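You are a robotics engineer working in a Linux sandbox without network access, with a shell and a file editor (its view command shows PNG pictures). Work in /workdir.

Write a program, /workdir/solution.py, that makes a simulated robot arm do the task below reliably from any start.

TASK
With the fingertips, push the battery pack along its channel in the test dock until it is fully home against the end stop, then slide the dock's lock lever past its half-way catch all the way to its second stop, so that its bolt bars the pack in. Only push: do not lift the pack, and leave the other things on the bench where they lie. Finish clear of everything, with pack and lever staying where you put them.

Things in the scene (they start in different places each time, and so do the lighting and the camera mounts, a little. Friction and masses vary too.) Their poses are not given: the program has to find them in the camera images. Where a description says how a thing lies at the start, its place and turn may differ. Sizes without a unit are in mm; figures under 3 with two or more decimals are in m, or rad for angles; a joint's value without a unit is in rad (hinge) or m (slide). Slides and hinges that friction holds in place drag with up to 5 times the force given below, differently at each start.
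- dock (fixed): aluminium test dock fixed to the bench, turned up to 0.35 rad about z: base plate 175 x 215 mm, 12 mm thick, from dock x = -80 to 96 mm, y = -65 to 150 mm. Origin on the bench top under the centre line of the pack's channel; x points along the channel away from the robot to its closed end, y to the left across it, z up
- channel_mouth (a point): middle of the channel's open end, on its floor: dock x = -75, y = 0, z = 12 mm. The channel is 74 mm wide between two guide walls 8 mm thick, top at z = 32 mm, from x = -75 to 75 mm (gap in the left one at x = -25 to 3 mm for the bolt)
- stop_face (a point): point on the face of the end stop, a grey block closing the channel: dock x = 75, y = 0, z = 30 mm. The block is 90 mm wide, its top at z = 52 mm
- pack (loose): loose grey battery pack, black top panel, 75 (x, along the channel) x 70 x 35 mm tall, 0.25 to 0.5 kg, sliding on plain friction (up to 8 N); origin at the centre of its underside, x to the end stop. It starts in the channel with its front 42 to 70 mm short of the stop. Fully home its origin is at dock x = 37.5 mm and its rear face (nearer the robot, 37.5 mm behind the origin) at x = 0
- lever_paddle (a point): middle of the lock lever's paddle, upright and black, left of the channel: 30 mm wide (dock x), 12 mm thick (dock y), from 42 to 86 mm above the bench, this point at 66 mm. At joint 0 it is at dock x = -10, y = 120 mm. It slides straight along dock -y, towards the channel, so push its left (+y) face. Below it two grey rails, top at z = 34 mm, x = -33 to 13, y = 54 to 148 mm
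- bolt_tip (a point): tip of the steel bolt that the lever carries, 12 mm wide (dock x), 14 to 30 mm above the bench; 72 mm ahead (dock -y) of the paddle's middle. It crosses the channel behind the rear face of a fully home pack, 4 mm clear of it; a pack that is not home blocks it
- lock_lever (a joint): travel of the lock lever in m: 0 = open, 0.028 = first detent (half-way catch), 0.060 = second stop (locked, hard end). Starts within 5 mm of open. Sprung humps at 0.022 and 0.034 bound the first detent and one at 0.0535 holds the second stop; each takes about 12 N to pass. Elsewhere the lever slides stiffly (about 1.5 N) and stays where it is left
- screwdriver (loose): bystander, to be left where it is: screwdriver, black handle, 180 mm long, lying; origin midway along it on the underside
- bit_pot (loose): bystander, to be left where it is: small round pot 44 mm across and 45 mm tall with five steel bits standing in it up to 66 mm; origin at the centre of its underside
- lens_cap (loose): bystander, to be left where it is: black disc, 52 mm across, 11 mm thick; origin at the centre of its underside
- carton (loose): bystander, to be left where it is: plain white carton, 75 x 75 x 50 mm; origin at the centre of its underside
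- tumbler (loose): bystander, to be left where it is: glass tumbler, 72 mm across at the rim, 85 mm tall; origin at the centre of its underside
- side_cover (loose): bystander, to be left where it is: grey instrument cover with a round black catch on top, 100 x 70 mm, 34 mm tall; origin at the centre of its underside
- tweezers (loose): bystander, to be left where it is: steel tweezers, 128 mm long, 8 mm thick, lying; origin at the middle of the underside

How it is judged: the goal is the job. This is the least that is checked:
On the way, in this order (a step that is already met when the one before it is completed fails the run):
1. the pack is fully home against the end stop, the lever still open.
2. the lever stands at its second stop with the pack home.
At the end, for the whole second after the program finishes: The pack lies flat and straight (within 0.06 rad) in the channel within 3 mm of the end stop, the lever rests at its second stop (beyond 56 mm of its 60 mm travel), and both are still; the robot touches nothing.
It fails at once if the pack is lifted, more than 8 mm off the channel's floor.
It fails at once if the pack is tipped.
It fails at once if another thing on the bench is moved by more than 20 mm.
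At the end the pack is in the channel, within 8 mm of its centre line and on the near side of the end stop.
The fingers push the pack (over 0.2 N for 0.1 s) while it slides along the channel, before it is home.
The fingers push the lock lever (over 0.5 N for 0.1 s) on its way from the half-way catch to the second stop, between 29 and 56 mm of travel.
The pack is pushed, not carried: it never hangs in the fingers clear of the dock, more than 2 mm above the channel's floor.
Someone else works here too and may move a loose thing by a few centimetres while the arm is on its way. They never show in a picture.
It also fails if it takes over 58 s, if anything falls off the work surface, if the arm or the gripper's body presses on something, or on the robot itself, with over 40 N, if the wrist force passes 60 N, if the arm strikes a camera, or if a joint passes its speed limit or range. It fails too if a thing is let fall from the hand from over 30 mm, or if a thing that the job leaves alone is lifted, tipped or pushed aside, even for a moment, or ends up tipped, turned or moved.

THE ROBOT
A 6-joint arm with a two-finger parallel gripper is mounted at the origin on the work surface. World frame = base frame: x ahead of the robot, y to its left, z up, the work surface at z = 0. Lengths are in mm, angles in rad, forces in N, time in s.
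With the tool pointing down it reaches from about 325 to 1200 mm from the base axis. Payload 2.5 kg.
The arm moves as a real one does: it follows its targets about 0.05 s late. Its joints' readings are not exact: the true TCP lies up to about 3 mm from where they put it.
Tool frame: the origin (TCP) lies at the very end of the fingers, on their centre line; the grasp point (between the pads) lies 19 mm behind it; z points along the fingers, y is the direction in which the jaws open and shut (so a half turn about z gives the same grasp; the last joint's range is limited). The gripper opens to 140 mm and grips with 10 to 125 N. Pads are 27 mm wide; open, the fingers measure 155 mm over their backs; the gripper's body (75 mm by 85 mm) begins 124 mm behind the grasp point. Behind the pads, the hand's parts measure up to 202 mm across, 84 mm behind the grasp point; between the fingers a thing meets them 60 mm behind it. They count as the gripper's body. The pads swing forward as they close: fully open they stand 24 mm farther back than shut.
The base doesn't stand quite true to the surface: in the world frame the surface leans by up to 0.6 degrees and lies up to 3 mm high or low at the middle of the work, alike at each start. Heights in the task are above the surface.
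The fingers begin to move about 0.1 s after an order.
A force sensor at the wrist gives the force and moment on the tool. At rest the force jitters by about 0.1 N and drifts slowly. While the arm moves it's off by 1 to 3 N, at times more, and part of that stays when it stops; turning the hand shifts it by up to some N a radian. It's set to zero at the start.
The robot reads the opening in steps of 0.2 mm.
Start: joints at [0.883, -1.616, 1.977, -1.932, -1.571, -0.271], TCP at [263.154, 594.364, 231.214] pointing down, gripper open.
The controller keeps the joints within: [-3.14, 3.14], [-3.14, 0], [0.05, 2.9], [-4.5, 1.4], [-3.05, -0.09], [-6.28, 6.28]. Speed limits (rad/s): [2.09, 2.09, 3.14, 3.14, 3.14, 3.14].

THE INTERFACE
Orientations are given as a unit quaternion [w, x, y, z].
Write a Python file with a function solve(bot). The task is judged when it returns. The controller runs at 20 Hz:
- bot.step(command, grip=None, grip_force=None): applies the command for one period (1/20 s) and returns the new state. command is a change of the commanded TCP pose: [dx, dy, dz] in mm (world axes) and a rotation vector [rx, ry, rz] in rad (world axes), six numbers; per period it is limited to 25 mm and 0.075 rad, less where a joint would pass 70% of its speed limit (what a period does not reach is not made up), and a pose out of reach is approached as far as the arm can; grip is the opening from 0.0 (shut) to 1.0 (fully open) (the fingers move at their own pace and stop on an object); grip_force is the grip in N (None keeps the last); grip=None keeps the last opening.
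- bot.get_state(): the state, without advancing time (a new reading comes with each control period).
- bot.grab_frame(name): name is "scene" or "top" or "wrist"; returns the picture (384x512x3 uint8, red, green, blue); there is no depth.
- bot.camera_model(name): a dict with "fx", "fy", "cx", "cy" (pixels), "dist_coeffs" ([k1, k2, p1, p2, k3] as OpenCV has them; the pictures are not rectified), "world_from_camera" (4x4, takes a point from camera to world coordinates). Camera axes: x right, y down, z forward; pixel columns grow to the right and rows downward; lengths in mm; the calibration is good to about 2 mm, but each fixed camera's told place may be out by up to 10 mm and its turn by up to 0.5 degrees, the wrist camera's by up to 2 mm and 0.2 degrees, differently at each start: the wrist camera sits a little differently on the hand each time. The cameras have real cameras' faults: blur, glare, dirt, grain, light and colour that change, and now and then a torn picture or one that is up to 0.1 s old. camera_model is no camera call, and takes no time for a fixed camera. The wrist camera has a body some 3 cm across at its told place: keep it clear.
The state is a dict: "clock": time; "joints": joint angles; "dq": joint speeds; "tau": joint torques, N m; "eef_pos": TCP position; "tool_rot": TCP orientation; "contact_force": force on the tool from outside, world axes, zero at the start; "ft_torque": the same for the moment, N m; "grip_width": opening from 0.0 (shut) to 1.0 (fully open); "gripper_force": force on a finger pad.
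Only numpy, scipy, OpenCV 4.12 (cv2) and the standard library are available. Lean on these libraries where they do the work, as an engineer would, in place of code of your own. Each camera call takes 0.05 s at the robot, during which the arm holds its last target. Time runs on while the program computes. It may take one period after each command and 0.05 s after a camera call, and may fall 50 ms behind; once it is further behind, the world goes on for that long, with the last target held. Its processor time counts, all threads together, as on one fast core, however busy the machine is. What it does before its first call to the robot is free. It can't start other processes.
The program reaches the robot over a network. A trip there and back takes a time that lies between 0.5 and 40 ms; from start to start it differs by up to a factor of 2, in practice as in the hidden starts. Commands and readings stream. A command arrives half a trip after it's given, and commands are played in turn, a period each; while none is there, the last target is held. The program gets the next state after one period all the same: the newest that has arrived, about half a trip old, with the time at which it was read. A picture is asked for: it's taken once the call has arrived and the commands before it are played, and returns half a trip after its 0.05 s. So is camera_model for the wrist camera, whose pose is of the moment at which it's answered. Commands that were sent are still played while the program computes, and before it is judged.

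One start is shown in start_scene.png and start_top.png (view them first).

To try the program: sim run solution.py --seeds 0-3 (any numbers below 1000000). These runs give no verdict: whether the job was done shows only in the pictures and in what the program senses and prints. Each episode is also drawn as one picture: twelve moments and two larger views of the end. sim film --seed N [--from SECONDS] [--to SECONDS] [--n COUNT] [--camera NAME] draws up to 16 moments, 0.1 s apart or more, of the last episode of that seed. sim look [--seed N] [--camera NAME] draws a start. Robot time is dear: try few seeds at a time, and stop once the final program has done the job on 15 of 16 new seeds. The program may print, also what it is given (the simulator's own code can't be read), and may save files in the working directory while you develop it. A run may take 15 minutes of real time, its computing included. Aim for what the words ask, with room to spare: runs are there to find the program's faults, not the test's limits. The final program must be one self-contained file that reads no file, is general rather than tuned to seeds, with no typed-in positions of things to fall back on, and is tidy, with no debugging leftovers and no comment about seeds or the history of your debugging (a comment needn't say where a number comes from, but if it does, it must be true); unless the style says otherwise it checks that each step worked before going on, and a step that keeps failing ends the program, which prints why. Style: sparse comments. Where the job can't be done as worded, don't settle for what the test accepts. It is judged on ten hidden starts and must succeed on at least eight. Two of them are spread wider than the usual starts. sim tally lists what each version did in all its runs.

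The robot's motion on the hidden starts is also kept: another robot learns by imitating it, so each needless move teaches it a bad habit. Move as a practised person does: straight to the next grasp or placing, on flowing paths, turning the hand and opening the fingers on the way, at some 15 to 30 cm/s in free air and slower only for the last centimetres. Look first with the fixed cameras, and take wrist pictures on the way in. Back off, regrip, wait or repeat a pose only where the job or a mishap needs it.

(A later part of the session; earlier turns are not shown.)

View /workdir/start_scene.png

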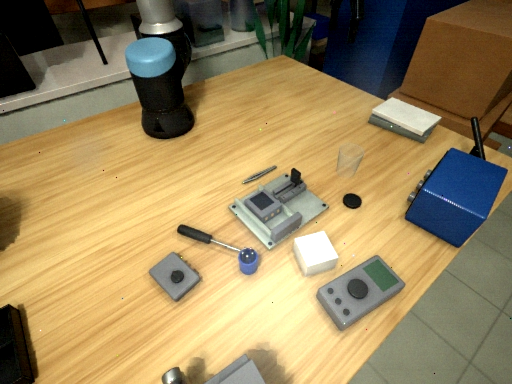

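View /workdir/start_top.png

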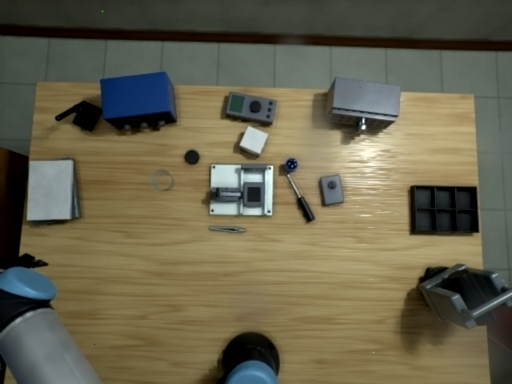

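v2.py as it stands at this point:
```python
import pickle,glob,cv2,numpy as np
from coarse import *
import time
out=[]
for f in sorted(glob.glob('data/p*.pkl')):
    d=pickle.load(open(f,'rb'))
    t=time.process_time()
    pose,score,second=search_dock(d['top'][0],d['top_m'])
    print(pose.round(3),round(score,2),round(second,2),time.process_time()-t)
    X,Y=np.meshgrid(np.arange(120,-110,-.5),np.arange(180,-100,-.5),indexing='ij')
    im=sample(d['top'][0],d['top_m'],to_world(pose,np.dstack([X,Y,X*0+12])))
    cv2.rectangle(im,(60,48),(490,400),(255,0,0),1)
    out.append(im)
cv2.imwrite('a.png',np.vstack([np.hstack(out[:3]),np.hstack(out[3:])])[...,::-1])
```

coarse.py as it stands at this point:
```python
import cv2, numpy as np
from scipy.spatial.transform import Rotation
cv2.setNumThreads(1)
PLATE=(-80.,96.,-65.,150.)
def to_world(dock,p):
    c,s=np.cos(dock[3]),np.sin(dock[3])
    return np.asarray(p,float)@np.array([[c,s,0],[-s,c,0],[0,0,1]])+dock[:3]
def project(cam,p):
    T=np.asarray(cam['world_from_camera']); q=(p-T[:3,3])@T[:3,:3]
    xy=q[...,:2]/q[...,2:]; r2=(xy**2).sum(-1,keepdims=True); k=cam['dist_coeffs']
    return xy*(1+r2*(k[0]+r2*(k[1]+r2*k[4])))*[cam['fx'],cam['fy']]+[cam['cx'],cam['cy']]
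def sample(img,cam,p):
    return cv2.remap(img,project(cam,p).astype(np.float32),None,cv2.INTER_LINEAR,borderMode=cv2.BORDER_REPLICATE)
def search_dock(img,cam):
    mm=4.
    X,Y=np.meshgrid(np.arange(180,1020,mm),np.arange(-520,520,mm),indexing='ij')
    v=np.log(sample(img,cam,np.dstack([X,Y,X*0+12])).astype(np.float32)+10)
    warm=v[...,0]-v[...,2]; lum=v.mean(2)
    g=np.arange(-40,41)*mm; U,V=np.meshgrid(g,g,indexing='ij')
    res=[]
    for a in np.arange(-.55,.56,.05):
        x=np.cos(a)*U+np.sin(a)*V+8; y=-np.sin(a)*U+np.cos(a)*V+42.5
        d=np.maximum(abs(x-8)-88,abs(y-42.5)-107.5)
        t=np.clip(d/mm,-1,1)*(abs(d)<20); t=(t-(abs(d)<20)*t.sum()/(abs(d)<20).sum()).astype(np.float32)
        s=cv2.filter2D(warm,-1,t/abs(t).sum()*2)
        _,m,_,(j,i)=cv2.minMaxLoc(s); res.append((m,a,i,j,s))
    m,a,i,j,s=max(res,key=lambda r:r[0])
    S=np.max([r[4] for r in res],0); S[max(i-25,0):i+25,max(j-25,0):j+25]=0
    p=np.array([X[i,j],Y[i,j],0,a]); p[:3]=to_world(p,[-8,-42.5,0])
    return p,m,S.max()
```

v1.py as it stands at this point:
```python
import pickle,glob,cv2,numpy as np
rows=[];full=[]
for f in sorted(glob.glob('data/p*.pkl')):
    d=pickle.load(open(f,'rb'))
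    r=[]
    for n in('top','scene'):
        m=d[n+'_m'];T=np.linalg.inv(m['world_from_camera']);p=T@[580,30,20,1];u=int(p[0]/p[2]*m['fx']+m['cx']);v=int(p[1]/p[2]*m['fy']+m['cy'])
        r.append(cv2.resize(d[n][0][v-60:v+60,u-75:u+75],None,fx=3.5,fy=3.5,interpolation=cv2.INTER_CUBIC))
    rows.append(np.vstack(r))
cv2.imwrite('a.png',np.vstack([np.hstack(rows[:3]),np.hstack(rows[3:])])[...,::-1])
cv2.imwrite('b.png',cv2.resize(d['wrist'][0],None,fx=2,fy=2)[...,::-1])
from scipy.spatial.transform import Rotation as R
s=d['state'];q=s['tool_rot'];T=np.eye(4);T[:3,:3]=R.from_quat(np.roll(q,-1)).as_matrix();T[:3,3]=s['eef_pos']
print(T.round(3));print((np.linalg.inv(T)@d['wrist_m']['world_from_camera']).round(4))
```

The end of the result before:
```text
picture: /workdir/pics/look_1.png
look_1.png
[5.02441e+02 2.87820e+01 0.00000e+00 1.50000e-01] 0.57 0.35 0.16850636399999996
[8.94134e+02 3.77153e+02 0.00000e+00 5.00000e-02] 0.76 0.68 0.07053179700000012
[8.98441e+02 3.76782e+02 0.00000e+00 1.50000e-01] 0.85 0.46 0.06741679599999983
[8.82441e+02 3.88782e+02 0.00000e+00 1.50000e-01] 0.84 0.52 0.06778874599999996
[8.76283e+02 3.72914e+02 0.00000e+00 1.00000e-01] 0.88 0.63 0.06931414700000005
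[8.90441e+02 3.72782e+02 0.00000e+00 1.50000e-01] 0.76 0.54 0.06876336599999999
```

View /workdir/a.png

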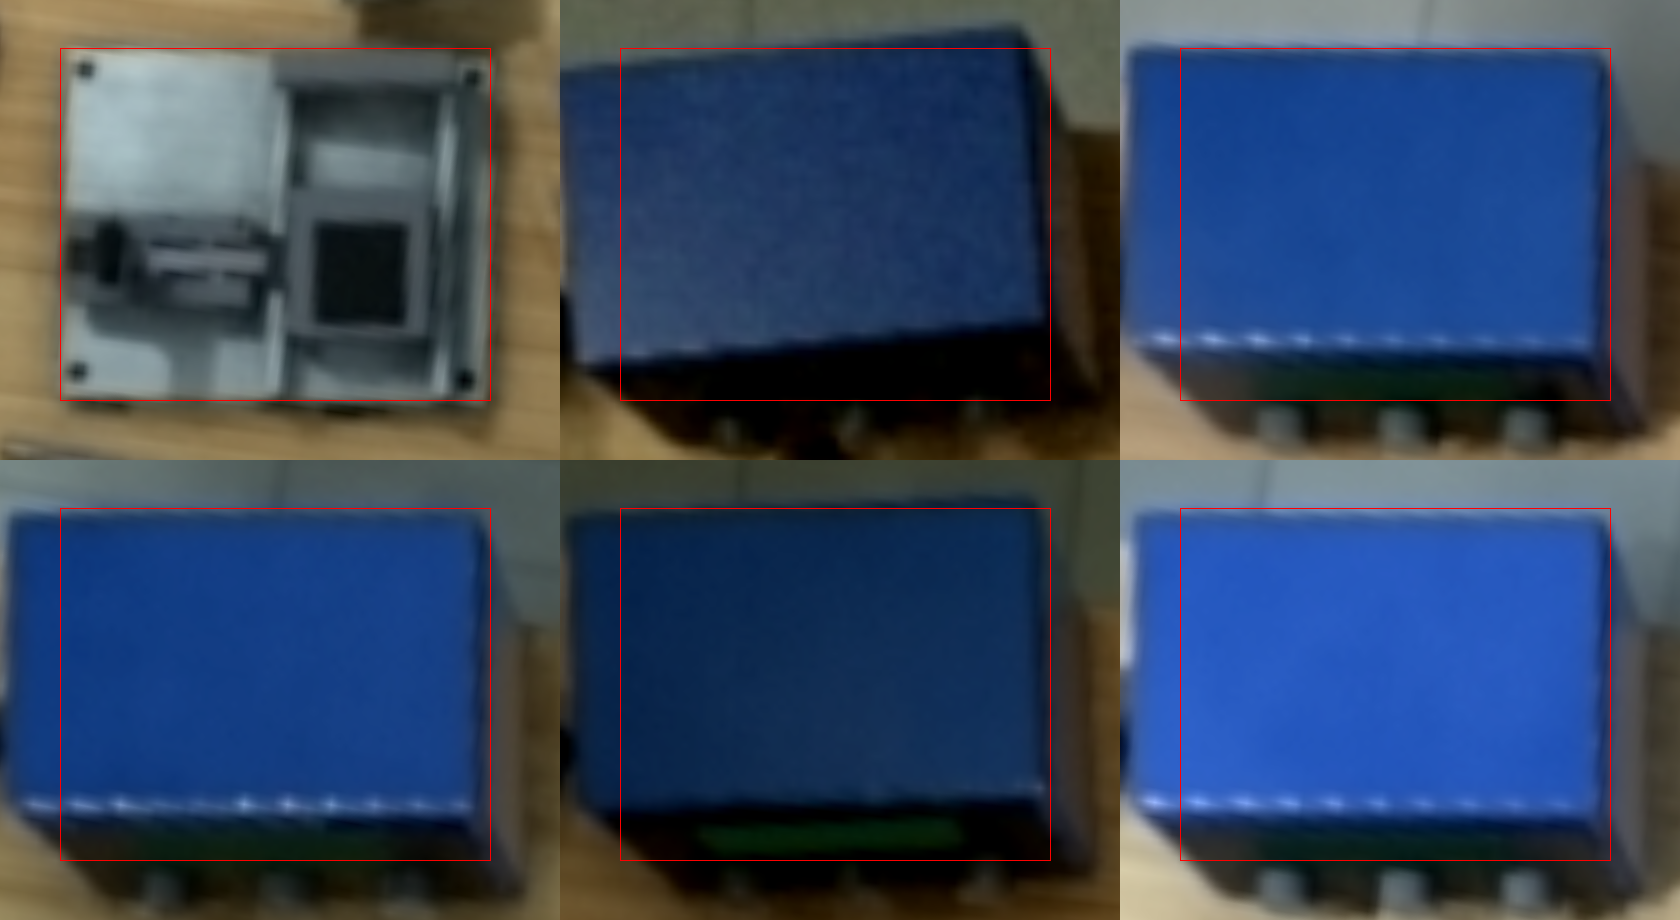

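```bash
cd /workdir; python3 - <<'E'
s=open('coarse.py').read()
s=s[:s.index('def search_dock')]+'''
SCREWS=np.array([[x,y,13.] for x in(-70,86) for y in(-55,140)])
def search_dock(img,cam):
    mm=3.
    X,Y=np.meshgrid(np.arange(150,1050,mm),np.arange(-540,540,mm),indexing='ij')
    v=np.log(sample(img,cam,np.dstack([X,Y,X*0+12])).astype(np.float32)+10)
    warm=cv2.GaussianBlur(v[...,0]-v[...,2],(0,0),1); lum=v.mean(2)
    spot=cv2.morphologyEx(lum,cv2.MORPH_BLACKHAT,np.ones((5,5)))
    for k in (np.ones((1,7)),np.ones((7,1))):
        spot=np.minimum(spot,cv2.morphologyEx(lum,cv2.MORPH_BLACKHAT,k))
    spot=np.tanh(cv2.dilate(spot,np.ones((3,3)))/.4)
    gx,gy=(np.tanh(cv2.Sobel(warm,-1,*o)/.6) for o in((0,1),(1,0)))
    pad=60
    H,W=X.shape
    def shifted(m,p):
        i,j=np.rint(p[:2]/mm).astype(int)+pad
        return m[i:H-2*pad+i,j:W-2*pad+j]
    res=[]
    for a in np.arange(-.52,.53,.04):
        turn=np.array([0,0,0,a]); c,s=np.cos(a),np.sin(a)
        along,across=c*gx+s*gy,c*gy-s*gx
        xs,ys=np.linspace(-72,88,9),np.linspace(-57,142,9)
        sides=[sum(shifted(along,to_world(turn,[x,y,0])) for y in ys)*(sg/9) for x,sg in((-80,-1),(96,1))]
        sides+=[sum(shifted(across,to_world(turn,[x,y,0])) for x in xs)*(sg/9) for y,sg in((-65,-1),(150,1))]
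        S=(sum(sides)+sum(shifted(spot,p) for p in to_world(turn,SCREWS)))/8
        _,m,_,(j,i)=cv2.minMaxLoc(S.astype(np.float32)); res.append((m,a,i,j,S))
    m,a,i,j,s=max(res,key=lambda r:r[0])
    S=np.max([r[4] for r in res],0); S[max(i-8,0):i+8,max(j-8,0):j+8]=0
    return np.array([X[i+pad,j+pad],Y[i+pad,j+pad],0,a]),m,S.max()
'''
open('coarse.py','w').write(s)
E
python3 v2.py; python3 -c "
import cv2;print(cv2.imread('/workdir/pics/look_1.png').shape)"
```

View /workdir/a.png

```text
[5.01e+02 2.70e+01 0.00e+00 1.20e-01] 0.91 0.46 0.148455177
[ 5.46e+02  2.70e+01  0.00e+00 -3.20e-01] 0.99 0.41 0.059343343000000104
[ 5.52e+02 -5.70e+01  0.00e+00 -3.60e-01] 0.84 0.42 0.060476283000000075
[4.92e+02 2.10e+01 0.00e+00 8.00e-02] 0.86 0.5 0.060158292999999974
[5.1e+02 3.0e+01 0.0e+00 8.0e-02] 0.92 0.44 0.05812194199999987
[ 5.88e+02 -1.08e+02  0.00e+00  2.40e-01] 0.89 0.47 0.059860803000000073
(384, 512, 3)
```

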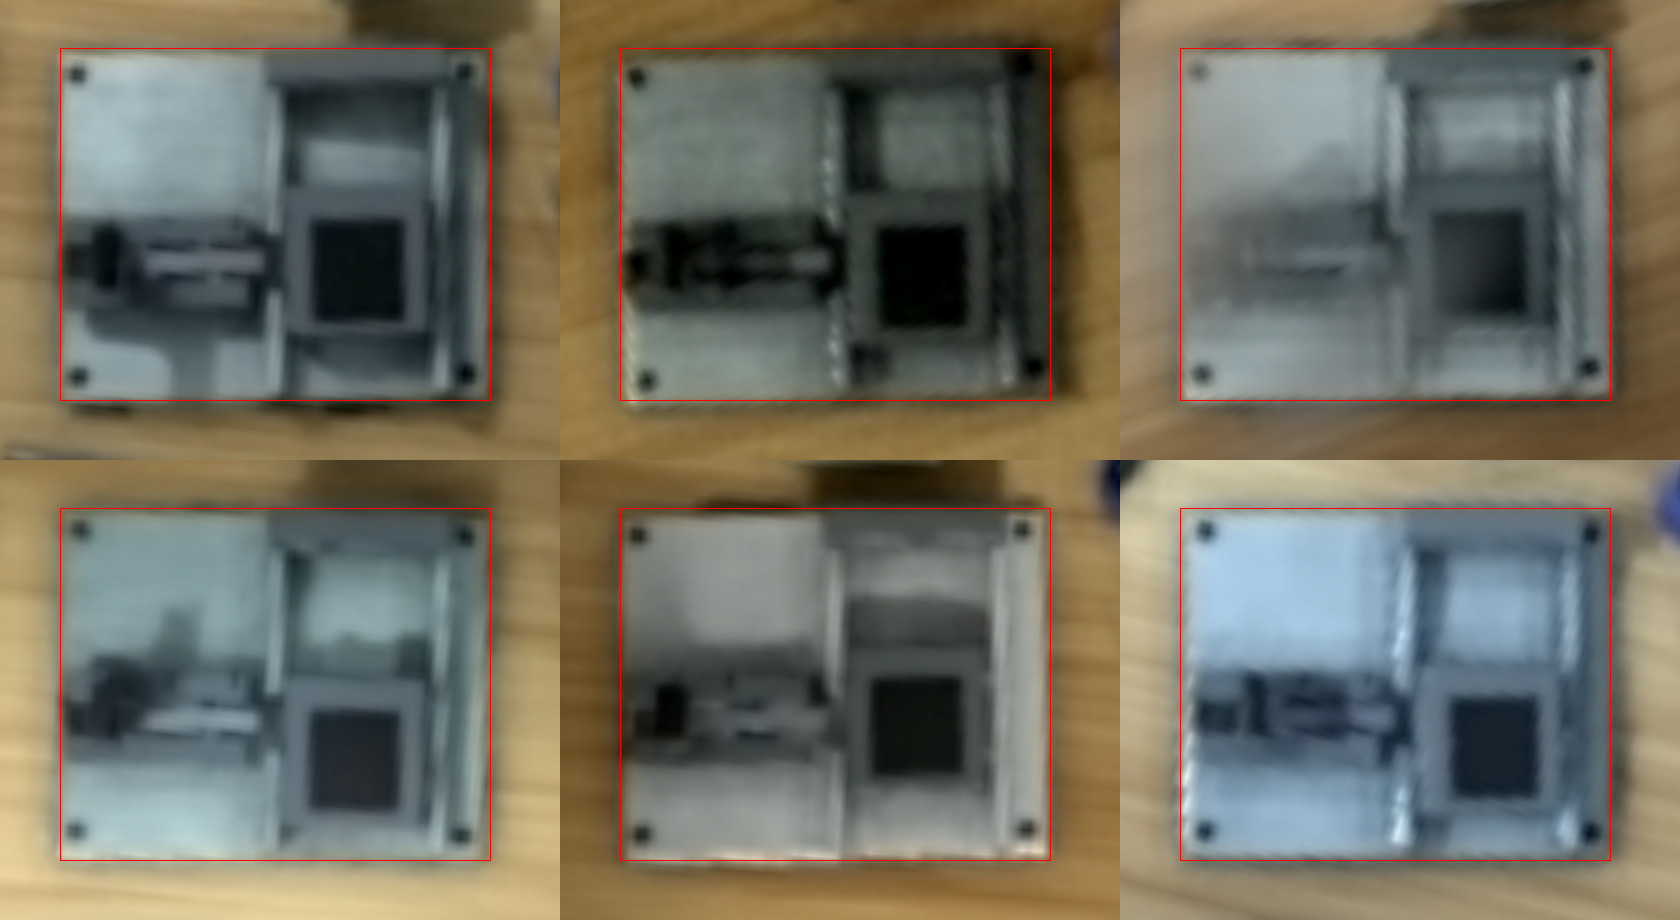

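```bash
cd /workdir; cat coarse.py > probe2.py; cat >> probe2.py <<'E'
import pickle,time
def solve(bot):
    s=bot.get_state(); D={'s0':s,'w0':bot.camera_model('wrist'),'top':bot.grab_frame('top'),'top_m':bot.camera_model('top'),'shots':[],'log':[]}
    dock,sc,_=search_dock(D['top'],D['top_m']); D['dock']=dock; print(dock,sc)
    p=s['eef_pos'].copy(); R=Rotation.from_quat(np.roll(s['tool_rot'],-1)).as_matrix(); yaw=np.arctan2(R[1,0],R[0,0])
    def go(q,y,T):
        nonlocal p,yaw
        n=int(T*20); u=np.linspace(0,1,n+1); u=np.diff(u*u*(3-2*u))
        for k in u:
            st=bot.step([*((q-p)*k),0,0,(y-yaw)*k],grip=0.0); D['log'].append(st)
        p=q;yaw=y
    def shot():
        for _ in range(3): st=bot.step(np.zeros(6))
        im=bot.grab_frame('wrist'); s1=bot.get_state(); m=bot.camera_model('wrist'); s2=bot.get_state()
        print(st['clock'],s1['clock'],s2['clock'],st['eef_pos']-p,st['contact_force'])
        D['shots'].append((im,m,st))
    Y=dock[3]+np.pi/2
    go(to_world(dock,[-70,100,170]),Y,2.5);shot()
    go(to_world(dock,[-90,20,120]),Y,.7);shot()
    go(to_world(dock,[-90,0,75]),Y,.5);shot()
    go(to_world(dock,[-20,40,120]),Y,.7);shot()
    pickle.dump(D,open('/workdir/data/w%d.pkl'%int(time.time()*1000),'wb'))
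E
sim run probe2.py --seeds 1-3; cat > v3.py <<'E'
import pickle,glob,cv2,numpy as np
rows=[]
for f in sorted(glob.glob('data/w*.pkl')):
    D=pickle.load(open(f,'rb'))
    rows.append(np.vstack([cv2.resize(s[0][90:330,130:450],None,fx=1.8,fy=1.8,interpolation=cv2.INTER_CUBIC) for s in D['shots']]))
cv2.imwrite('a.png',np.hstack(rows)[...,::-1])
E
python3 v3.py
```

View /workdir/a.png

```text
seed 1: ran (6.92 s, 0.08 s of it while the program computed)
  peaks (forces smoothed over 0.04 s; joint_speed as a share of its limit): {'wrist_N': 1.5, 'joint_speed': 0.33}
  printed:
    [4.92e+02 2.10e+01 0.00e+00 8.00e-02] 0.8583840131759644
    2.825 2.9083 2.9333 [ 0.01707235 -0.08179434 -0.00772309] [ 0.31638001  0.46594862 -0.07659471]
    3.7833 3.8667 3.8917 [-0.091383   -0.10968344 -0.13121573] [ 0.23877902  0.46745035 -0.0507658 ]
    4.5417 4.625 4.65 [-0.16039758  0.00604232 -0.18828856] [0.24755778 0.22793351 0.02794862]
    5.5 5.5833 5.6083 [0.17814161 0.0363378  0.12782041] [ 0.20933605  0.06208761 -0.00891056]
seed 2: ran (6.93 s, 0.07 s of it while the program computed)
  peaks (forces smoothed over 0.04 s; joint_speed as a share of its limit): {'wrist_N': 1.47, 'joint_speed': 0.29}
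  printed:
    [ 5.49e+02  2.70e+01  0.00e+00 -2.80e-01] 0.9808508157730103
    2.825 2.9 2.9333 [ 0.0418123  -0.07266534 -0.02747156] [ 0.08465545 -0.18564345  0.03157904]
    3.7833 3.8583 3.8917 [-0.12679597 -0.08984241 -0.11667629] [-0.23301481  0.10618389  0.12037575]
    4.5417 4.625 4.6583 [-0.17987644 -0.01343597 -0.2177594 ] [ 0.06139537 -0.23955536  0.0497981 ]
    5.5083 5.5917 5.625 [ 0.22621465 -0.00588528  0.12210819] [-0.4979504  -0.0106144   0.04739105]
seed 3: ran (6.79 s, 0.08 s of it while the program computed)
  peaks (forces smoothed over 0.04 s; joint_speed as a share of its limit): {'wrist_N': 1.5, 'joint_speed': 0.32}
  printed:
    [5.01e+02 2.70e+01 0.00e+00 1.20e-01] 0.9166431427001953
    2.8083 2.875 2.8917 [ 0.02604488 -0.07521975 -0.02055356] [-0.09889995  0.07352346 -0.3117861 ]
    3.7417 3.8083 3.825 [-0.07555873 -0.10790543 -0.10521064] [-0.16986192  0.10499266 -0.10808855]
    4.475 4.5417 4.55 [-0.13266749 -0.01156772 -0.17727537] [-0.23296275  0.14377652  0.10812295]
    5.4 5.4667 5.4833 [0.15409646 0.04461895 0.10428567] [-0.1631334   0.03150807 -0.0735277 ]
seed 1 drawn, picture: /workdir/pics/film_9_1.png
seed 2 drawn, picture: /workdir/pics/film_9_2.png
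seed 3 drawn, picture: /workdir/pics/film_9_3.png
3 run
```

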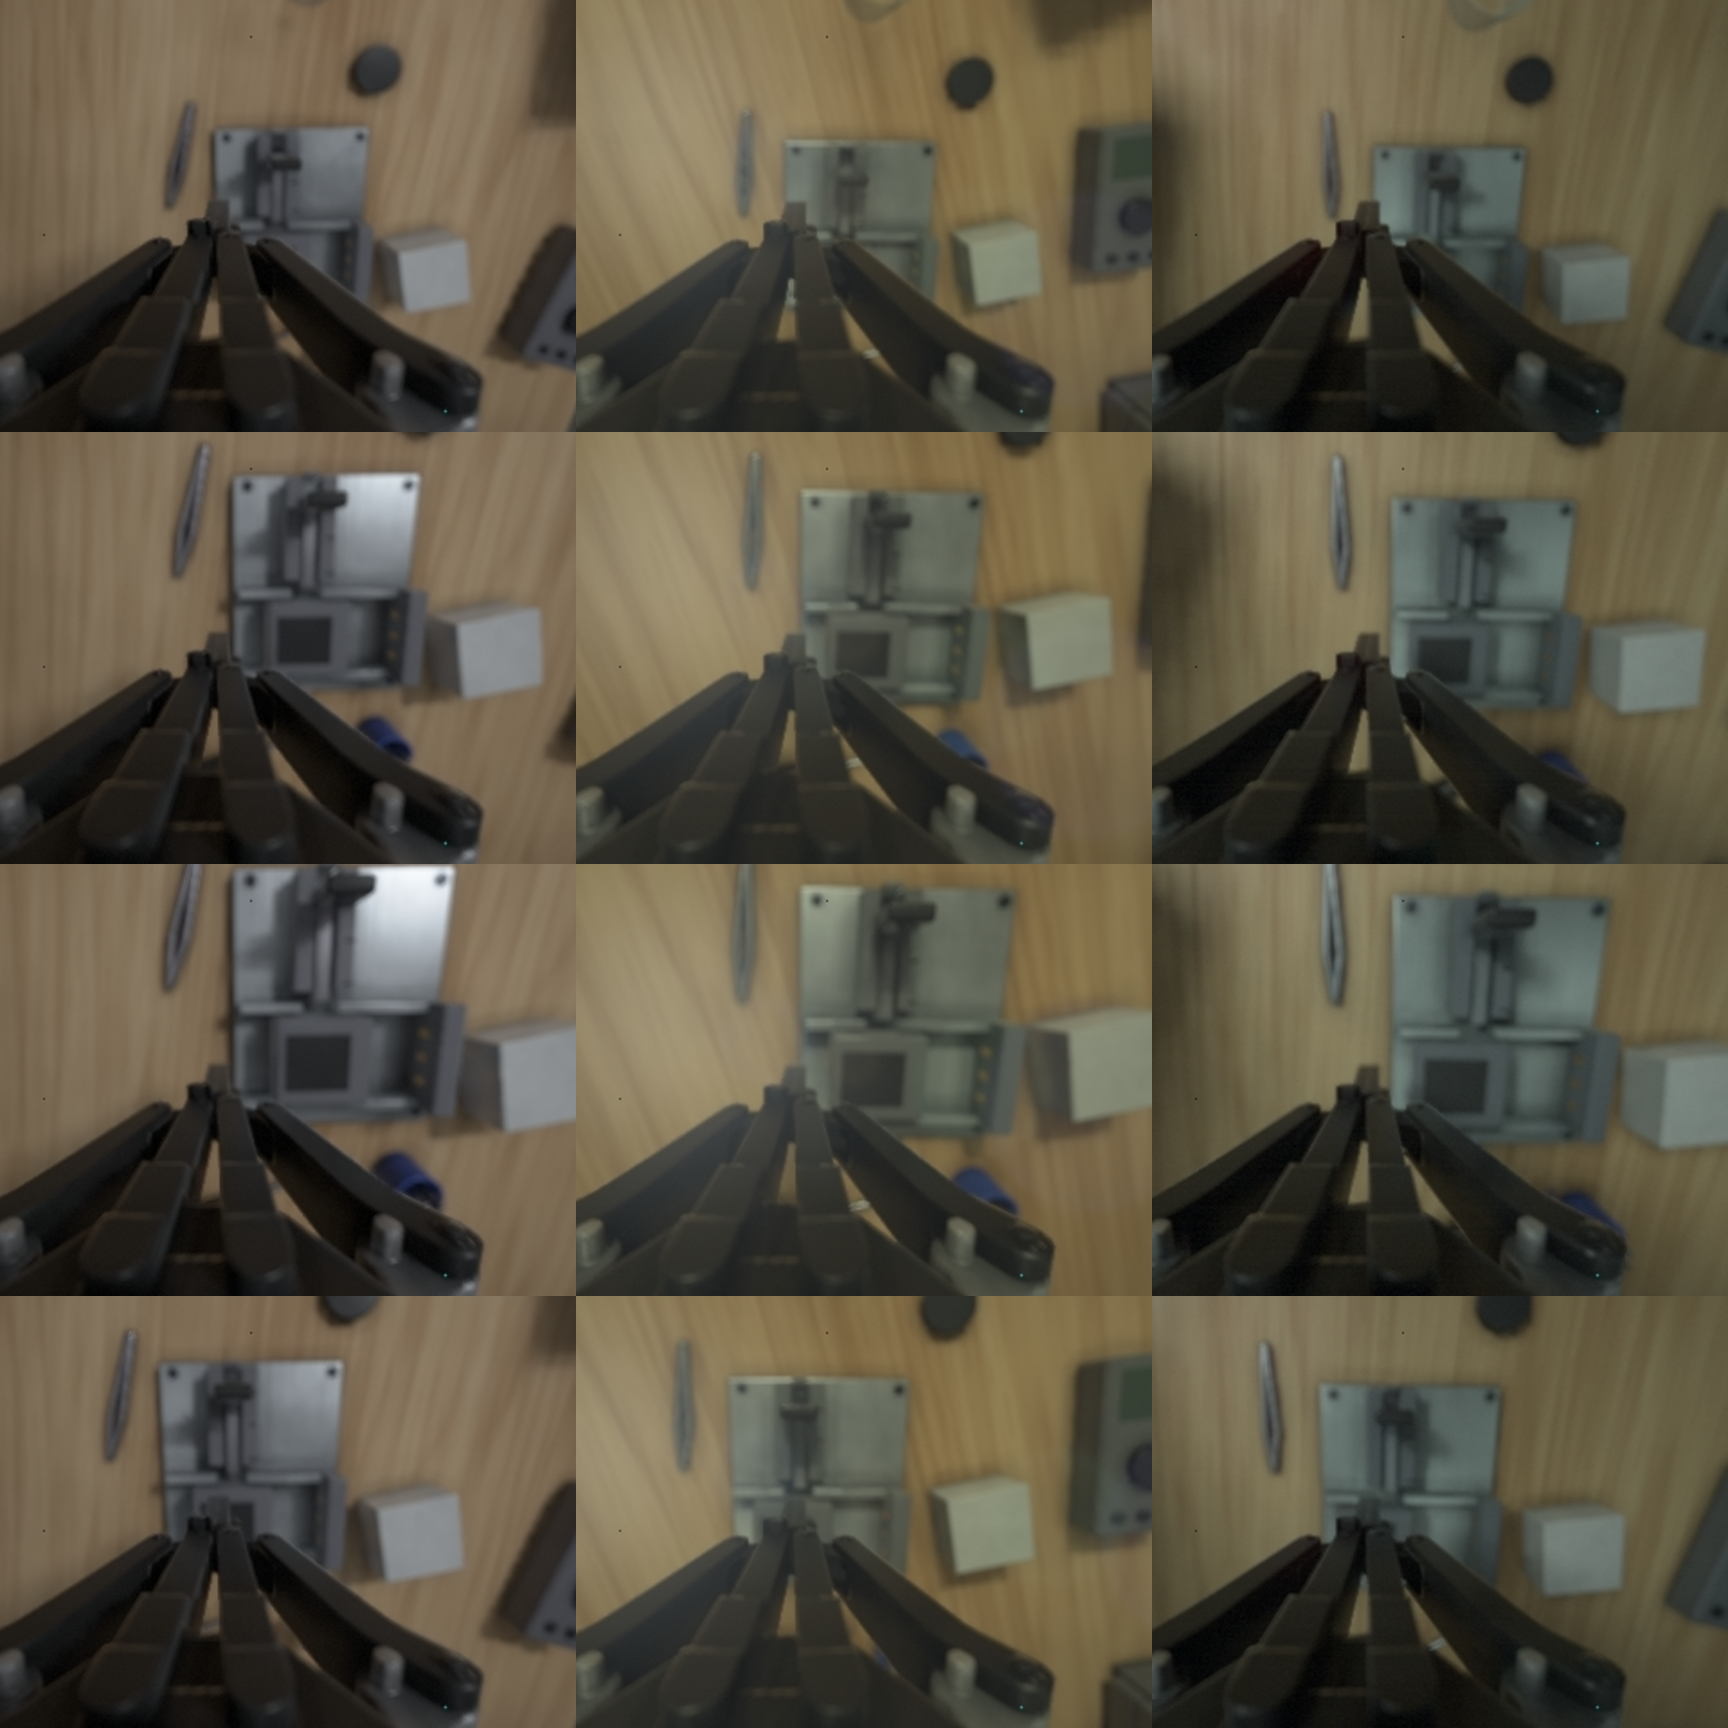

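```bash
cd /workdir; cat > v4.py <<'E'
import pickle,glob,cv2,numpy as np
from coarse import *
rows=[]
for f in sorted(glob.glob('data/w*.pkl')):
    D=pickle.load(open(f,'rb')); r=[]
    for k,(im,m,st) in enumerate(D['shots']):
        X,Y=np.meshgrid(np.arange(130,-120,-.5),np.arange(190,-90,-.5),indexing='ij')
        v=sample(im,m,to_world(D['dock'],np.dstack([X,Y,X*0+13])))
        g=cv2.GaussianBlur(v.astype(np.float32).mean(2),(0,0),3); bh=cv2.morphologyEx(g,cv2.MORPH_BLACKHAT,cv2.getStructuringElement(2,(31,31)))
        P=[]
        for x in(-70,83):
            w=bh*((abs(X-x)<18)&(abs(Y-140)<22)); i,j=np.unravel_index(w.argmax(),w.shape); P.append([X[i,j],Y[i,j]])
        print(k,P,np.hypot(*np.subtract(*P)).round(1))
        if k==2:
            d=np.subtract(P[1],P[0]); a=np.arctan2(d[1],d[0]); dk=D['dock'].copy(); mid=to_world(dk,[*np.mean(P,0),0]); dk[3]+=a; dk[:3]=mid; dk[:3]=to_world(dk,[-7.5,-140,0])
            for z in (12,47):
                v=sample(im,m,to_world(dk,np.dstack([X,Y,X*0+z]))); v=cv2.convertScaleAbs(v,alpha=1.6)
                def rect(x0,x1,y0,y1): cv2.rectangle(v,(int((190-y0)*2),int((130-x0)*2)),(int((190-y1)*2),int((130-x1)*2)),(255,0,0),1)
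                if z==12: rect(-80,96,-65,150)
                else: rect(-100,75,-35,35);rect(-100,75,-22,22)
                r.append(v)
    rows.append(np.vstack(r))
cv2.imwrite('a.png',np.hstack(rows)[...,::-1])
E
python3 v4.py
```

View /workdir/a.png

```text
0 [[np.float64(-66.5), np.float64(147.5)], [np.float64(85.0), np.float64(148.5)]] 151.5
1 [[np.float64(-66.0), np.float64(147.0)], [np.float64(85.0), np.float64(148.0)]] 151.0
2 [[np.float64(-66.5), np.float64(147.0)], [np.float64(85.0), np.float64(147.5)]] 151.5
3 [[np.float64(-67.0), np.float64(146.5)], [np.float64(84.5), np.float64(147.5)]] 151.5
0 [[np.float64(-73.5), np.float64(133.0)], [np.float64(76.5), np.float64(132.5)]] 150.0
1 [[np.float64(-73.5), np.float64(133.0)], [np.float64(77.0), np.float64(132.0)]] 150.5
2 [[np.float64(-73.5), np.float64(132.5)], [np.float64(77.5), np.float64(131.5)]] 151.0
3 [[np.float64(-73.5), np.float64(132.5)], [np.float64(77.0), np.float64(131.5)]] 150.5
0 [[np.float64(-58.5), np.float64(128.0)], [np.float64(92.0), np.float64(126.0)]] 150.5
1 [[np.float64(-58.0), np.float64(127.5)], [np.float64(92.5), np.float64(125.5)]] 150.5
2 [[np.float64(-58.5), np.float64(127.0)], [np.float64(92.5), np.float64(125.0)]] 151.0
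3 [[np.float64(-58.5), np.float64(127.0)], [np.float64(92.0), np.float64(125.0)]] 150.5
```

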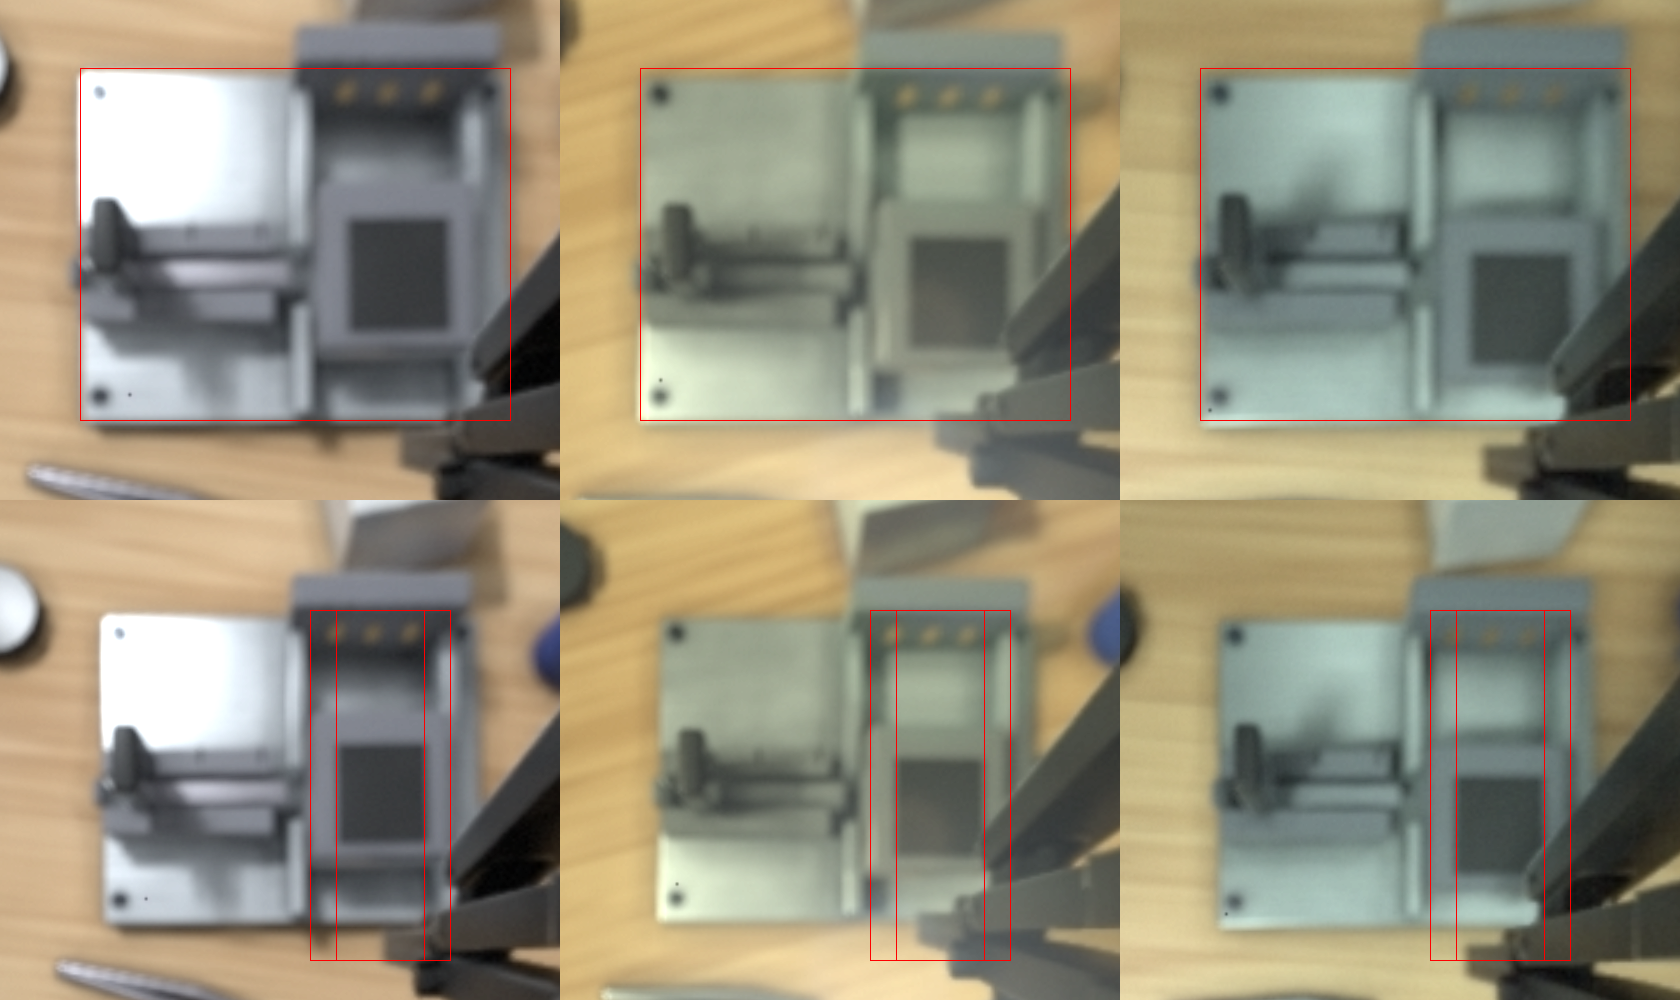

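```bash
cd /workdir; cat > solution.py <<'E'
"""Push the battery pack home in its dock, then slide the lock lever to its second stop.

Lengths are in mm. A dock pose is [x, y, z, yaw] in the world. The hand stays shut and
upright, its jaw axis along the channel: a finger's back pushes the pack, the fingers'
edges push the lever.
"""
import cv2
import numpy as np
from scipy.interpolate import BPoly
from scipy.ndimage import map_coordinates
from scipy.optimize import least_squares
from scipy.spatial.transform import Rotation

cv2.setNumThreads(1)

PLATE_X, PLATE_Y, PLATE_TOP = (-80.0, 95.0), (-65.0, 150.0), 12.0
SCREWS = np.array([[x, y, 13.0] for y in (140.0, -54.0) for x in (-68.0, 83.0)])
PACK_LENGTH, PACK_TOP, PANEL = 75.0, 47.0, (49.0, 44.0)
PADDLE_X, PADDLE_FACE, LEVER_TRAVEL = -10.0, 126.0, 60.0
FINGER_BACK, FINGER_EDGE = 7.5, 13.5

PERIOD, ACCEL = 0.05, 700.0
LOOK_HEIGHTS, PACK_HEIGHT, LEVER_HEIGHT, CLEAR_HEIGHT = (130.0, 75.0), 24.0, 56.0, 130.0
PACK_GAP, LEVER_GAP = 13.0, 9.0
BUMP_FORCE, HOME_FORCE, LOCK_FORCE = 8.0, 15.0, 27.0
STOP_TOLERANCE = 6.0
ATTEMPTS = 3


class StepFailed(Exception):
    pass


def to_world(dock, points):
    c, s = np.cos(dock[3]), np.sin(dock[3])
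    return np.asarray(points, float) @ np.array([[c, s, 0], [-s, c, 0], [0, 0, 1]]) + dock[:3]


def to_dock(dock, points):
    return to_world([0, 0, 0, -dock[3]], np.asarray(points) - dock[:3])


def tool_pose(state):
    pose = np.eye(4)
    pose[:3, :3] = Rotation.from_quat(np.roll(state["tool_rot"], -1)).as_matrix()
    pose[:3, 3] = state["eef_pos"]
    return pose


# Vision

def plan_view(image, camera, frame, xs, ys, z):
    """Log colour of the level plane at height z; rows run along the frame's x."""
    grid = np.dstack(np.broadcast_arrays(xs[:, None], ys[None, :], z))
    pose = np.asarray(camera["world_from_camera"])
    rays = (to_world(frame, grid) - pose[:3, 3]) @ pose[:3, :3]
    xy = rays[..., :2] / rays[..., 2:]
    r2 = (xy ** 2).sum(-1, keepdims=True)
    k1, k2, _, _, k3 = camera["dist_coeffs"]
    xy *= 1 + r2 * (k1 + r2 * (k2 + r2 * k3))
    pixels = xy * [camera["fx"], camera["fy"]] + [camera["cx"], camera["cy"]]
    view = cv2.remap(image, pixels.astype(np.float32), None, cv2.INTER_LINEAR,
                     borderMode=cv2.BORDER_REPLICATE)
    return np.log(view.astype(np.float32) + 10)


def plate_cues(view, cell):
    """Maps of small dark spots and of the grey-to-wood colour gradient along x and y."""
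    light = cv2.GaussianBlur(view.mean(2), (0, 0), 1.5 / cell)
    n = 2 * round(9 / cell) + 1
    spots = np.min([cv2.morphologyEx(light, cv2.MORPH_BLACKHAT, np.ones(shape))
                    for shape in ((1, n), (n, 1))], axis=0)
    warmth = cv2.GaussianBlur(view[..., 0] - view[..., 2], (0, 0), 3 / cell)
    return spots, np.array(np.gradient(warmth, cell))


def plate_edges(from_y):
    """Points and outward normals on the plate's outline, left of dock y = from_y."""
    xs, ys = np.linspace(-72, 87, 9), np.linspace(max(from_y, -57), 142, 9)
    rows = [[x, y, PLATE_TOP, n, 0, 0] for x, n in zip(PLATE_X, (-1, 1)) for y in ys]
    rows += [[x, y, PLATE_TOP, 0, n, 0] for y, n in zip(PLATE_Y, (-1, 1)) for x in xs
             if y >= from_y]
    return np.hsplit(np.array(rows), 2)


def match_plate(image, camera, frame, reach, turns, from_y):
    """Best dock pose on a coarse grid around the frame, and its score out of 1."""
    cell, pad = 3.0, 60
    xs, ys = (np.arange(-n, n + 1) * cell for n in np.rint(np.divide(reach, cell)) + pad)
    spots, slope = plate_cues(plan_view(image, camera, frame, xs, ys, PLATE_TOP), cell)
    spots = np.tanh(cv2.dilate(spots, np.ones((3, 3))) / 0.25)
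    slope = np.tanh(slope / 0.02)
    screws = SCREWS[SCREWS[:, 1] >= from_y]
    points, normals = plate_edges(from_y)

    def shifted(cue, point):
        i, j = np.rint(point[:2] / cell).astype(int) + pad
        return cue[..., i:i + len(xs) - 2 * pad, j:j + len(ys) - 2 * pad]

    best = (-np.inf, None)
    for turn in turns:
        turned = [0, 0, 0, turn]
        outline = sum(np.tensordot(n[:2].astype(np.float32), shifted(slope, p), 1)
                      for p, n in zip(to_world(turned, points), to_world(turned, normals)))
        heads = sum(shifted(spots, p) for p in to_world(turned, screws))
        _, score, _, (j, i) = cv2.minMaxLoc((outline / len(points) + heads / len(screws)) / 2)
        if score > best[0]:
            origin = to_world(frame, [xs[i + pad], ys[j + pad], 0])
            best = (score, np.append(origin, frame[3] + turn))
    return best[1], best[0]


def refine_plate(image, camera, dock, from_y):
    """Fit the pose to the screws and edges. Height is free: it absorbs a late picture."""
    cell = 1.0
    xs, ys = np.arange(-105, 120, cell), np.arange(from_y - 15, 175, cell)
    spots, slope = plate_cues(plan_view(image, camera, dock, xs, ys, PLATE_TOP), cell)
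    corner = np.array([xs[0], ys[0], 0])
    offsets = np.arange(-8, 8.1, 0.25)
    marks = []
    for point, normal in zip(*plate_edges(from_y)):
        line = point + offsets[:, None] * normal
        along = map_coordinates(np.tensordot(normal[:2], slope, 1), ((line - corner) / cell).T[:2], order=1)
        if along.max() > 0.004:
            marks.append((point, line[along.argmax()], normal, 0.4))
    for screw in SCREWS[SCREWS[:, 1] >= from_y]:
        i, j = np.rint((screw - corner)[:2] / cell).astype(int) - 9
        patch = spots[i:i + 19, j:j + 19]
        if patch.max() > 0.06:
            m = cv2.moments(np.maximum(patch - 0.6 * patch.max(), 0))
            seen = corner + [(i + m["m01"] / m["m00"]) * cell, (j + m["m10"] / m["m00"]) * cell, PLATE_TOP]
            marks += [(screw, seen, axis, 2.0) for axis in np.eye(3)[:2]]
    if len(marks) < 18:
        return None
    model, seen, normal, weight = map(np.array, zip(*marks))
    eye = to_dock(dock, np.asarray(camera["world_from_camera"])[:3, 3])

    def misfit(pose):
        rays = to_world(pose, model) - eye
        on_plane = eye + rays * (PLATE_TOP - eye[2]) / rays[:, 2:]
        return ((on_plane - seen) * normal).sum(1)

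    fit = least_squares(lambda pose: weight * misfit(pose), np.zeros(4), loss="soft_l1",
                        f_scale=0.7, x_scale=[1, 1, 1, 0.01], ftol=1e-4)
    if np.mean(np.abs(misfit(fit.x)) < 2.5) < 0.6:
        return None
    return np.append(to_world(dock, fit.x[:3]), dock[3] + fit.x[3])


def find_pack(image, camera, dock):
    """Dock x of the pack's rear face, from the black panel on its top; None if unseen."""
    xs, ys = np.arange(-125.0, 85.0), np.arange(-40.0, 41.0)
    light = cv2.GaussianBlur(plan_view(image, camera, dock, xs, ys, PACK_TOP).mean(2), (0, 0), 1.5)
    along, across = np.gradient(light)
    along, across = cv2.blur(along, (21, 1)), cv2.blur(across, (1, 37))
    centres_x, centres_y = np.meshgrid(np.arange(-95, 46, 0.5), np.arange(-5.0, 6.0))

    def edge(cue, dx, dy):
        at = [centres_x + dx - xs[0], centres_y + dy - ys[0]]
        return np.tanh(map_coordinates(cue, at, order=1) / 0.05)

    # The hand may hide the panel's right half, so only the left one counts.
    sides = np.array([edge(along, PANEL[0] / 2, 9), edge(-along, -PANEL[0] / 2, 9),
                      edge(across, 0, PANEL[1] / 2)])
    score = (sides.mean(0) + sides.min(0)) / 2
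    return centres_x.flat[score.argmax()] - PACK_LENGTH / 2 if score.max() > 0.2 else None


def survey(bot):
    """Rough dock pose and pack position from the top camera."""
    camera = bot.camera_model("top")
    for _ in range(ATTEMPTS + 1):
        image = bot.grab_frame("top")
        dock, score = match_plate(image, camera, np.array([600.0, 0, 0, 0]), (270, 360),
                                  np.arange(-0.52, 0.53, 0.04), PLATE_Y[0])
        if score > 0.62:
            return dock, find_pack(image, camera, dock)
    raise StepFailed("the top camera does not show the dock")


def sight(image, camera, guess):
    """Dock pose and pack position from one wrist picture; None if it is no good."""
    from_y = 62.0
    dock, score = match_plate(image, camera, guess, (36, 36), np.arange(-0.06, 0.07, 0.03), from_y)
    dock = refine_plate(image, camera, dock, from_y) if score > 0.4 else None
    if dock is None:
        return None
    rear = find_pack(image, camera, dock)
    return dock * [1, 1, 0, 1], rear


# Motion

class Arm:
    def __init__(self, bot):
        self.bot = bot
        self.state = bot.get_state()
        pose = tool_pose(self.state)
        self.target = pose[:3, 3].copy()
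        self.yaw = np.arctan2(pose[1, 0], pose[0, 0])
        self.speed = 0.0
        self.camera = bot.camera_model("wrist")
        self.mount = np.linalg.inv(pose) @ np.asarray(self.camera["world_from_camera"])

    @property
    def force(self):
        return np.array(self.state["contact_force"])

    def step(self, target, yaw):
        move = target - self.target
        self.state = self.bot.step([*move, 0, 0, yaw - self.yaw], grip=0.0, grip_force=40)
        self.target, self.yaw, self.speed = target, yaw, np.linalg.norm(move) / PERIOD

    def picture(self):
        before = self.state["eef_pos"]
        image = self.bot.grab_frame("wrist")
        self.state = self.bot.get_state()
        pose = tool_pose(self.state)
        pose[:3, 3] = (pose[:3, 3] + before) / 2
        return image, dict(self.camera, world_from_camera=pose @ self.mount)

    def glide(self, dock, controls, speed, end_speed=0.0, guard=BUMP_FORCE):
        """Follow a Bezier curve given in the dock frame; False if something is in the way."""
        points = np.vstack([self.target, to_world(dock, controls)])
        path = BPoly(points[:, None], [0, 1])(np.linspace(0, 1, 120))
        chords = np.diff(path, axis=0)
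        lengths = np.linalg.norm(chords, axis=1) + 1e-9
        arc = np.append(0, np.cumsum(lengths))
        bend = np.linalg.norm(np.diff(chords / lengths[:, None], axis=0), axis=1) / lengths[1:]
        caps = np.r_[self.speed ** 2, np.minimum(speed ** 2, ACCEL / (bend + 1e-9)), end_speed ** 2]
        speeds = np.sqrt((caps + 2 * ACCEL * np.abs(arc[:, None] - arc)).min(1))
        clock = np.append(0, np.cumsum(2 * lengths / (speeds[1:] + speeds[:-1])))
        ticks = np.linspace(0, clock[-1], max(round(clock[-1] / PERIOD), 1) + 1)[1:]
        yaw, turn, rest = self.yaw, dock[3] + np.pi / 2 - self.yaw, self.force
        for s in np.interp(ticks, clock, arc):
            u = s / arc[-1]
            self.step(np.array([np.interp(s, arc, axis) for axis in path.T]),
                      yaw + turn * u * u * (3 - 2 * u))
            if guard and np.linalg.norm(self.force - rest) > guard:
                self.speed = 0.0
                return False
        return True

    def push(self, dock, direction, stop, speed, limit):
        """Push along a dock direction up to the force limit, creeping near the expected stop.

        Returns how far past that stop the fingers stand.
        """
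        heading = to_world([0, 0, 0, dock[3]], direction)
        goal, rest = to_world(dock, stop), self.force
        while (rest - self.force) @ heading < limit:
            left = (goal - self.target) @ heading
            if left < -2 * STOP_TOLERANCE:
                break
            pace = np.clip(8 * (left - 3), 14, min(speed, max(self.speed + ACCEL * PERIOD, 14)))
            self.step(self.target + heading * pace * PERIOD, self.yaw)
        self.speed = 0.0
        return (self.state["eef_pos"] - goal) @ heading


# The job

def behind(rear):
    return rear - FINGER_BACK - PACK_GAP


def line_up(arm, dock, rear):
    """Come down behind the pack until two wrist pictures agree on the dock."""
    seen = []
    for shot in range(6):
        x, z = behind(rear), LOOK_HEIGHTS[min(shot, 1)]
        here = to_dock(dock, arm.target)
        if shot == 0:
            lead = [here[0], here[1], max(here[2], z)] if here[2] < z else (here + [x, 0, here[2]]) / 2
            free = arm.glide(dock, [lead, [x, 0, z + 70], [x, 0, z]], 280, 110)
        elif shot == 1:
            free = arm.glide(dock, [here - [0, 0, 12], [x, 0, z + 35], [x, 0, z]], 150, 80)
        else:
            free = arm.glide(dock, [[x, 0, z]], 80)
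        if not free:
            raise StepFailed("the hand met something on its way to the dock")
        sighting = sight(*arm.picture(), dock)
        if sighting is None:
            continue
        dock, pack = sighting
        rear = rear if pack is None else pack
        if pack is not None and any(np.linalg.norm((dock - old) * [1, 1, 1, 120]) < 4 for old in seen):
            return dock, rear
        seen.append(dock)
    raise StepFailed("the wrist camera does not show the dock and pack clearly")


def push_pack(arm, dock, rear):
    x, z = behind(rear), PACK_HEIGHT
    if not arm.glide(dock, [[x, 0, PACK_TOP + 10], [x, 0, z + 8], [x, 0, z], [x + 7, 0, z]], 90, 60):
        return "the fingers met something behind the pack"
    error = arm.push(dock, [1, 0, 0], [-FINGER_BACK, 0, z], 70, HOME_FORCE)
    print(f"pack: stopped {error:+.1f} mm from where home was expected")
    if abs(error) > STOP_TOLERANCE:
        return "the pack did not come to rest at the end stop"
    return None


def push_lever(arm, dock):
    x, z = PADDLE_X, LEVER_HEIGHT
    touch = PADDLE_FACE + FINGER_EDGE
    y = touch + LEVER_GAP
    arm.glide(dock, [[-16, 0, PACK_HEIGHT], [-16, 0, 40], [-16, 0, 58]], 150, 150, guard=None)
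    if not (arm.glide(dock, [[-16, 0, 112], [x, 70, 112], [x, y, 135], [x, y, 88]], 250, 100)
            and arm.glide(dock, [[x, y, z + 8], [x, y, z], [x, y - 4, z]], 100, 45)):
        return "the fingers met something on their way to the lever"
    error = arm.push(dock, [0, -1, 0], [x, touch - LEVER_TRAVEL, z], 50, LOCK_FORCE)
    print(f"lever: stopped {error:+.1f} mm from where its second stop was expected")
    if abs(error) > STOP_TOLERANCE:
        return "the lever did not come to rest at its second stop"
    return None


def withdraw(arm, dock, back):
    here = to_dock(dock, arm.target) + back
    arm.glide(dock, [here, here + [0, 0, 10], [*here[:2], CLEAR_HEIGHT]], 200, guard=None)


def solve(bot):
    try:
        arm = Arm(bot)
        dock, rear = survey(bot)
        rear = PLATE_X[0] if rear is None else rear
        for _ in range(ATTEMPTS):
            dock, rear = line_up(arm, dock, rear)
            trouble, back = push_pack(arm, dock, rear), [-10, 0, 0]
            if not trouble:
                trouble, back = push_lever(arm, dock), [0, 12, 0]
            withdraw(arm, dock, back)
            if not trouble:
                print("done: pack home, lever locked")
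                return
            print(trouble)
        raise StepFailed(trouble)
    except StepFailed as failure:
        print(f"giving up: {failure}")
E
cat > off.py <<'E'
import pickle,glob,time,numpy as np
from solution import *
np.set_printoptions(precision=3,suppress=True)
for f in sorted(glob.glob('data/p*.pkl')):
    d=pickle.load(open(f,'rb'))
    for im in d['top']:
        t=time.process_time();dock,sc=match_plate(im,d['top_m'],np.array([600.0,0,0,0]),(270,360),np.arange(-0.52,0.53,0.04),-65);print(dock,round(sc,2),find_pack(im,d['top_m'],dock),round(time.process_time()-t,3))
for f in sorted(glob.glob('data/w*.pkl')):
    D=pickle.load(open(f,'rb')); print(D['dock'],find_pack(D['top'],D['top_m'],D['dock']))
    M=np.linalg.inv(tool_pose(D['s0']))@D['w0']['world_from_camera']
    for im,m,st in D['shots']:
        t=time.process_time();g,sc=match_plate(im,m,D['dock'],(36,36),np.arange(-0.06,0.07,0.03),62);r=refine_plate(im,m,g,62);print('  ',round(sc,2),r,find_pack(im,m,r),round(time.process_time()-t,3),(tool_pose(st)@M-m['world_from_camera'])[:3,3])
E
OMP_NUM_THREADS=1 python3 off.py
```

```text
[501.    27.     0.     0.12] 0.96 -53.5 0.061
[501.    27.     0.     0.12] 0.96 -53.5 0.056
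[546.    27.     0.    -0.32] 1.04 -58.0 0.057
[546.    27.     0.    -0.32] 1.03 -58.0 0.057
[552.   -57.     0.    -0.36] 0.92 -52.0 0.055
[552.   -57.     0.    -0.36] 0.91 -52.0 0.055
[492.    21.     0.     0.08] 0.93 -68.0 0.055
[492.    21.     0.     0.08] 0.93 -68.0 0.055
[510.    30.     0.     0.08] 0.97 -53.0 0.055
[510.    30.     0.     0.08] 0.96 -53.0 0.054
[ 588.   -108.      0.      0.24] 0.96 -64.0 0.054
[ 588.   -108.      0.      0.24] 0.96 -64.0 0.054
[501.    27.     0.     0.12] -53.5
   0.88 [501.205  35.261   2.378   0.127] -52.0 0.014 [ 0.033 -0.044 -0.014]
   0.91 [500.745  33.983   3.759   0.124] -53.0 0.012 [-0.016 -0.064 -0.078]
   0.93 [500.676  33.298   3.469   0.123] -53.0 0.012 [-0.038 -0.017 -0.111]
   0.94 [501.501  34.207   2.172   0.125] -51.0 0.012 [0.085 0.025 0.094]
[549.    27.     0.    -0.28] -61.0
   0.84 [539.643  22.714  -2.12   -0.29 ] -30.0 0.012 [ 0.051 -0.052 -0.018]
   0.92 [539.45   22.326  -1.459  -0.291] -59.0 0.013 [-0.056 -0.064 -0.105]
   0.95 [539.395  21.899  -1.45   -0.29 ] -59.0 0.013 [-0.065 -0.027 -0.18 ]
   0.91 [539.134  22.068  -1.714  -0.292] -57.0 0.013 [ 0.148 -0.006  0.128]
[492.    21.     0.     0.08] -68.0
   0.79 [500.437   8.791  -1.098   0.068] -61.0 0.014 [ 0.025 -0.053 -0.004]
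   0.92 [499.339   8.044   1.102   0.065] -68.5 0.013 [-0.014 -0.08  -0.104]
   0.94 [498.693   7.501   1.41    0.064] -68.0 0.014 [-0.062 -0.012 -0.139]
   0.9 [499.914   7.955   0.592   0.068] -72.5 0.013 [0.101 0.024 0.12 ]
```

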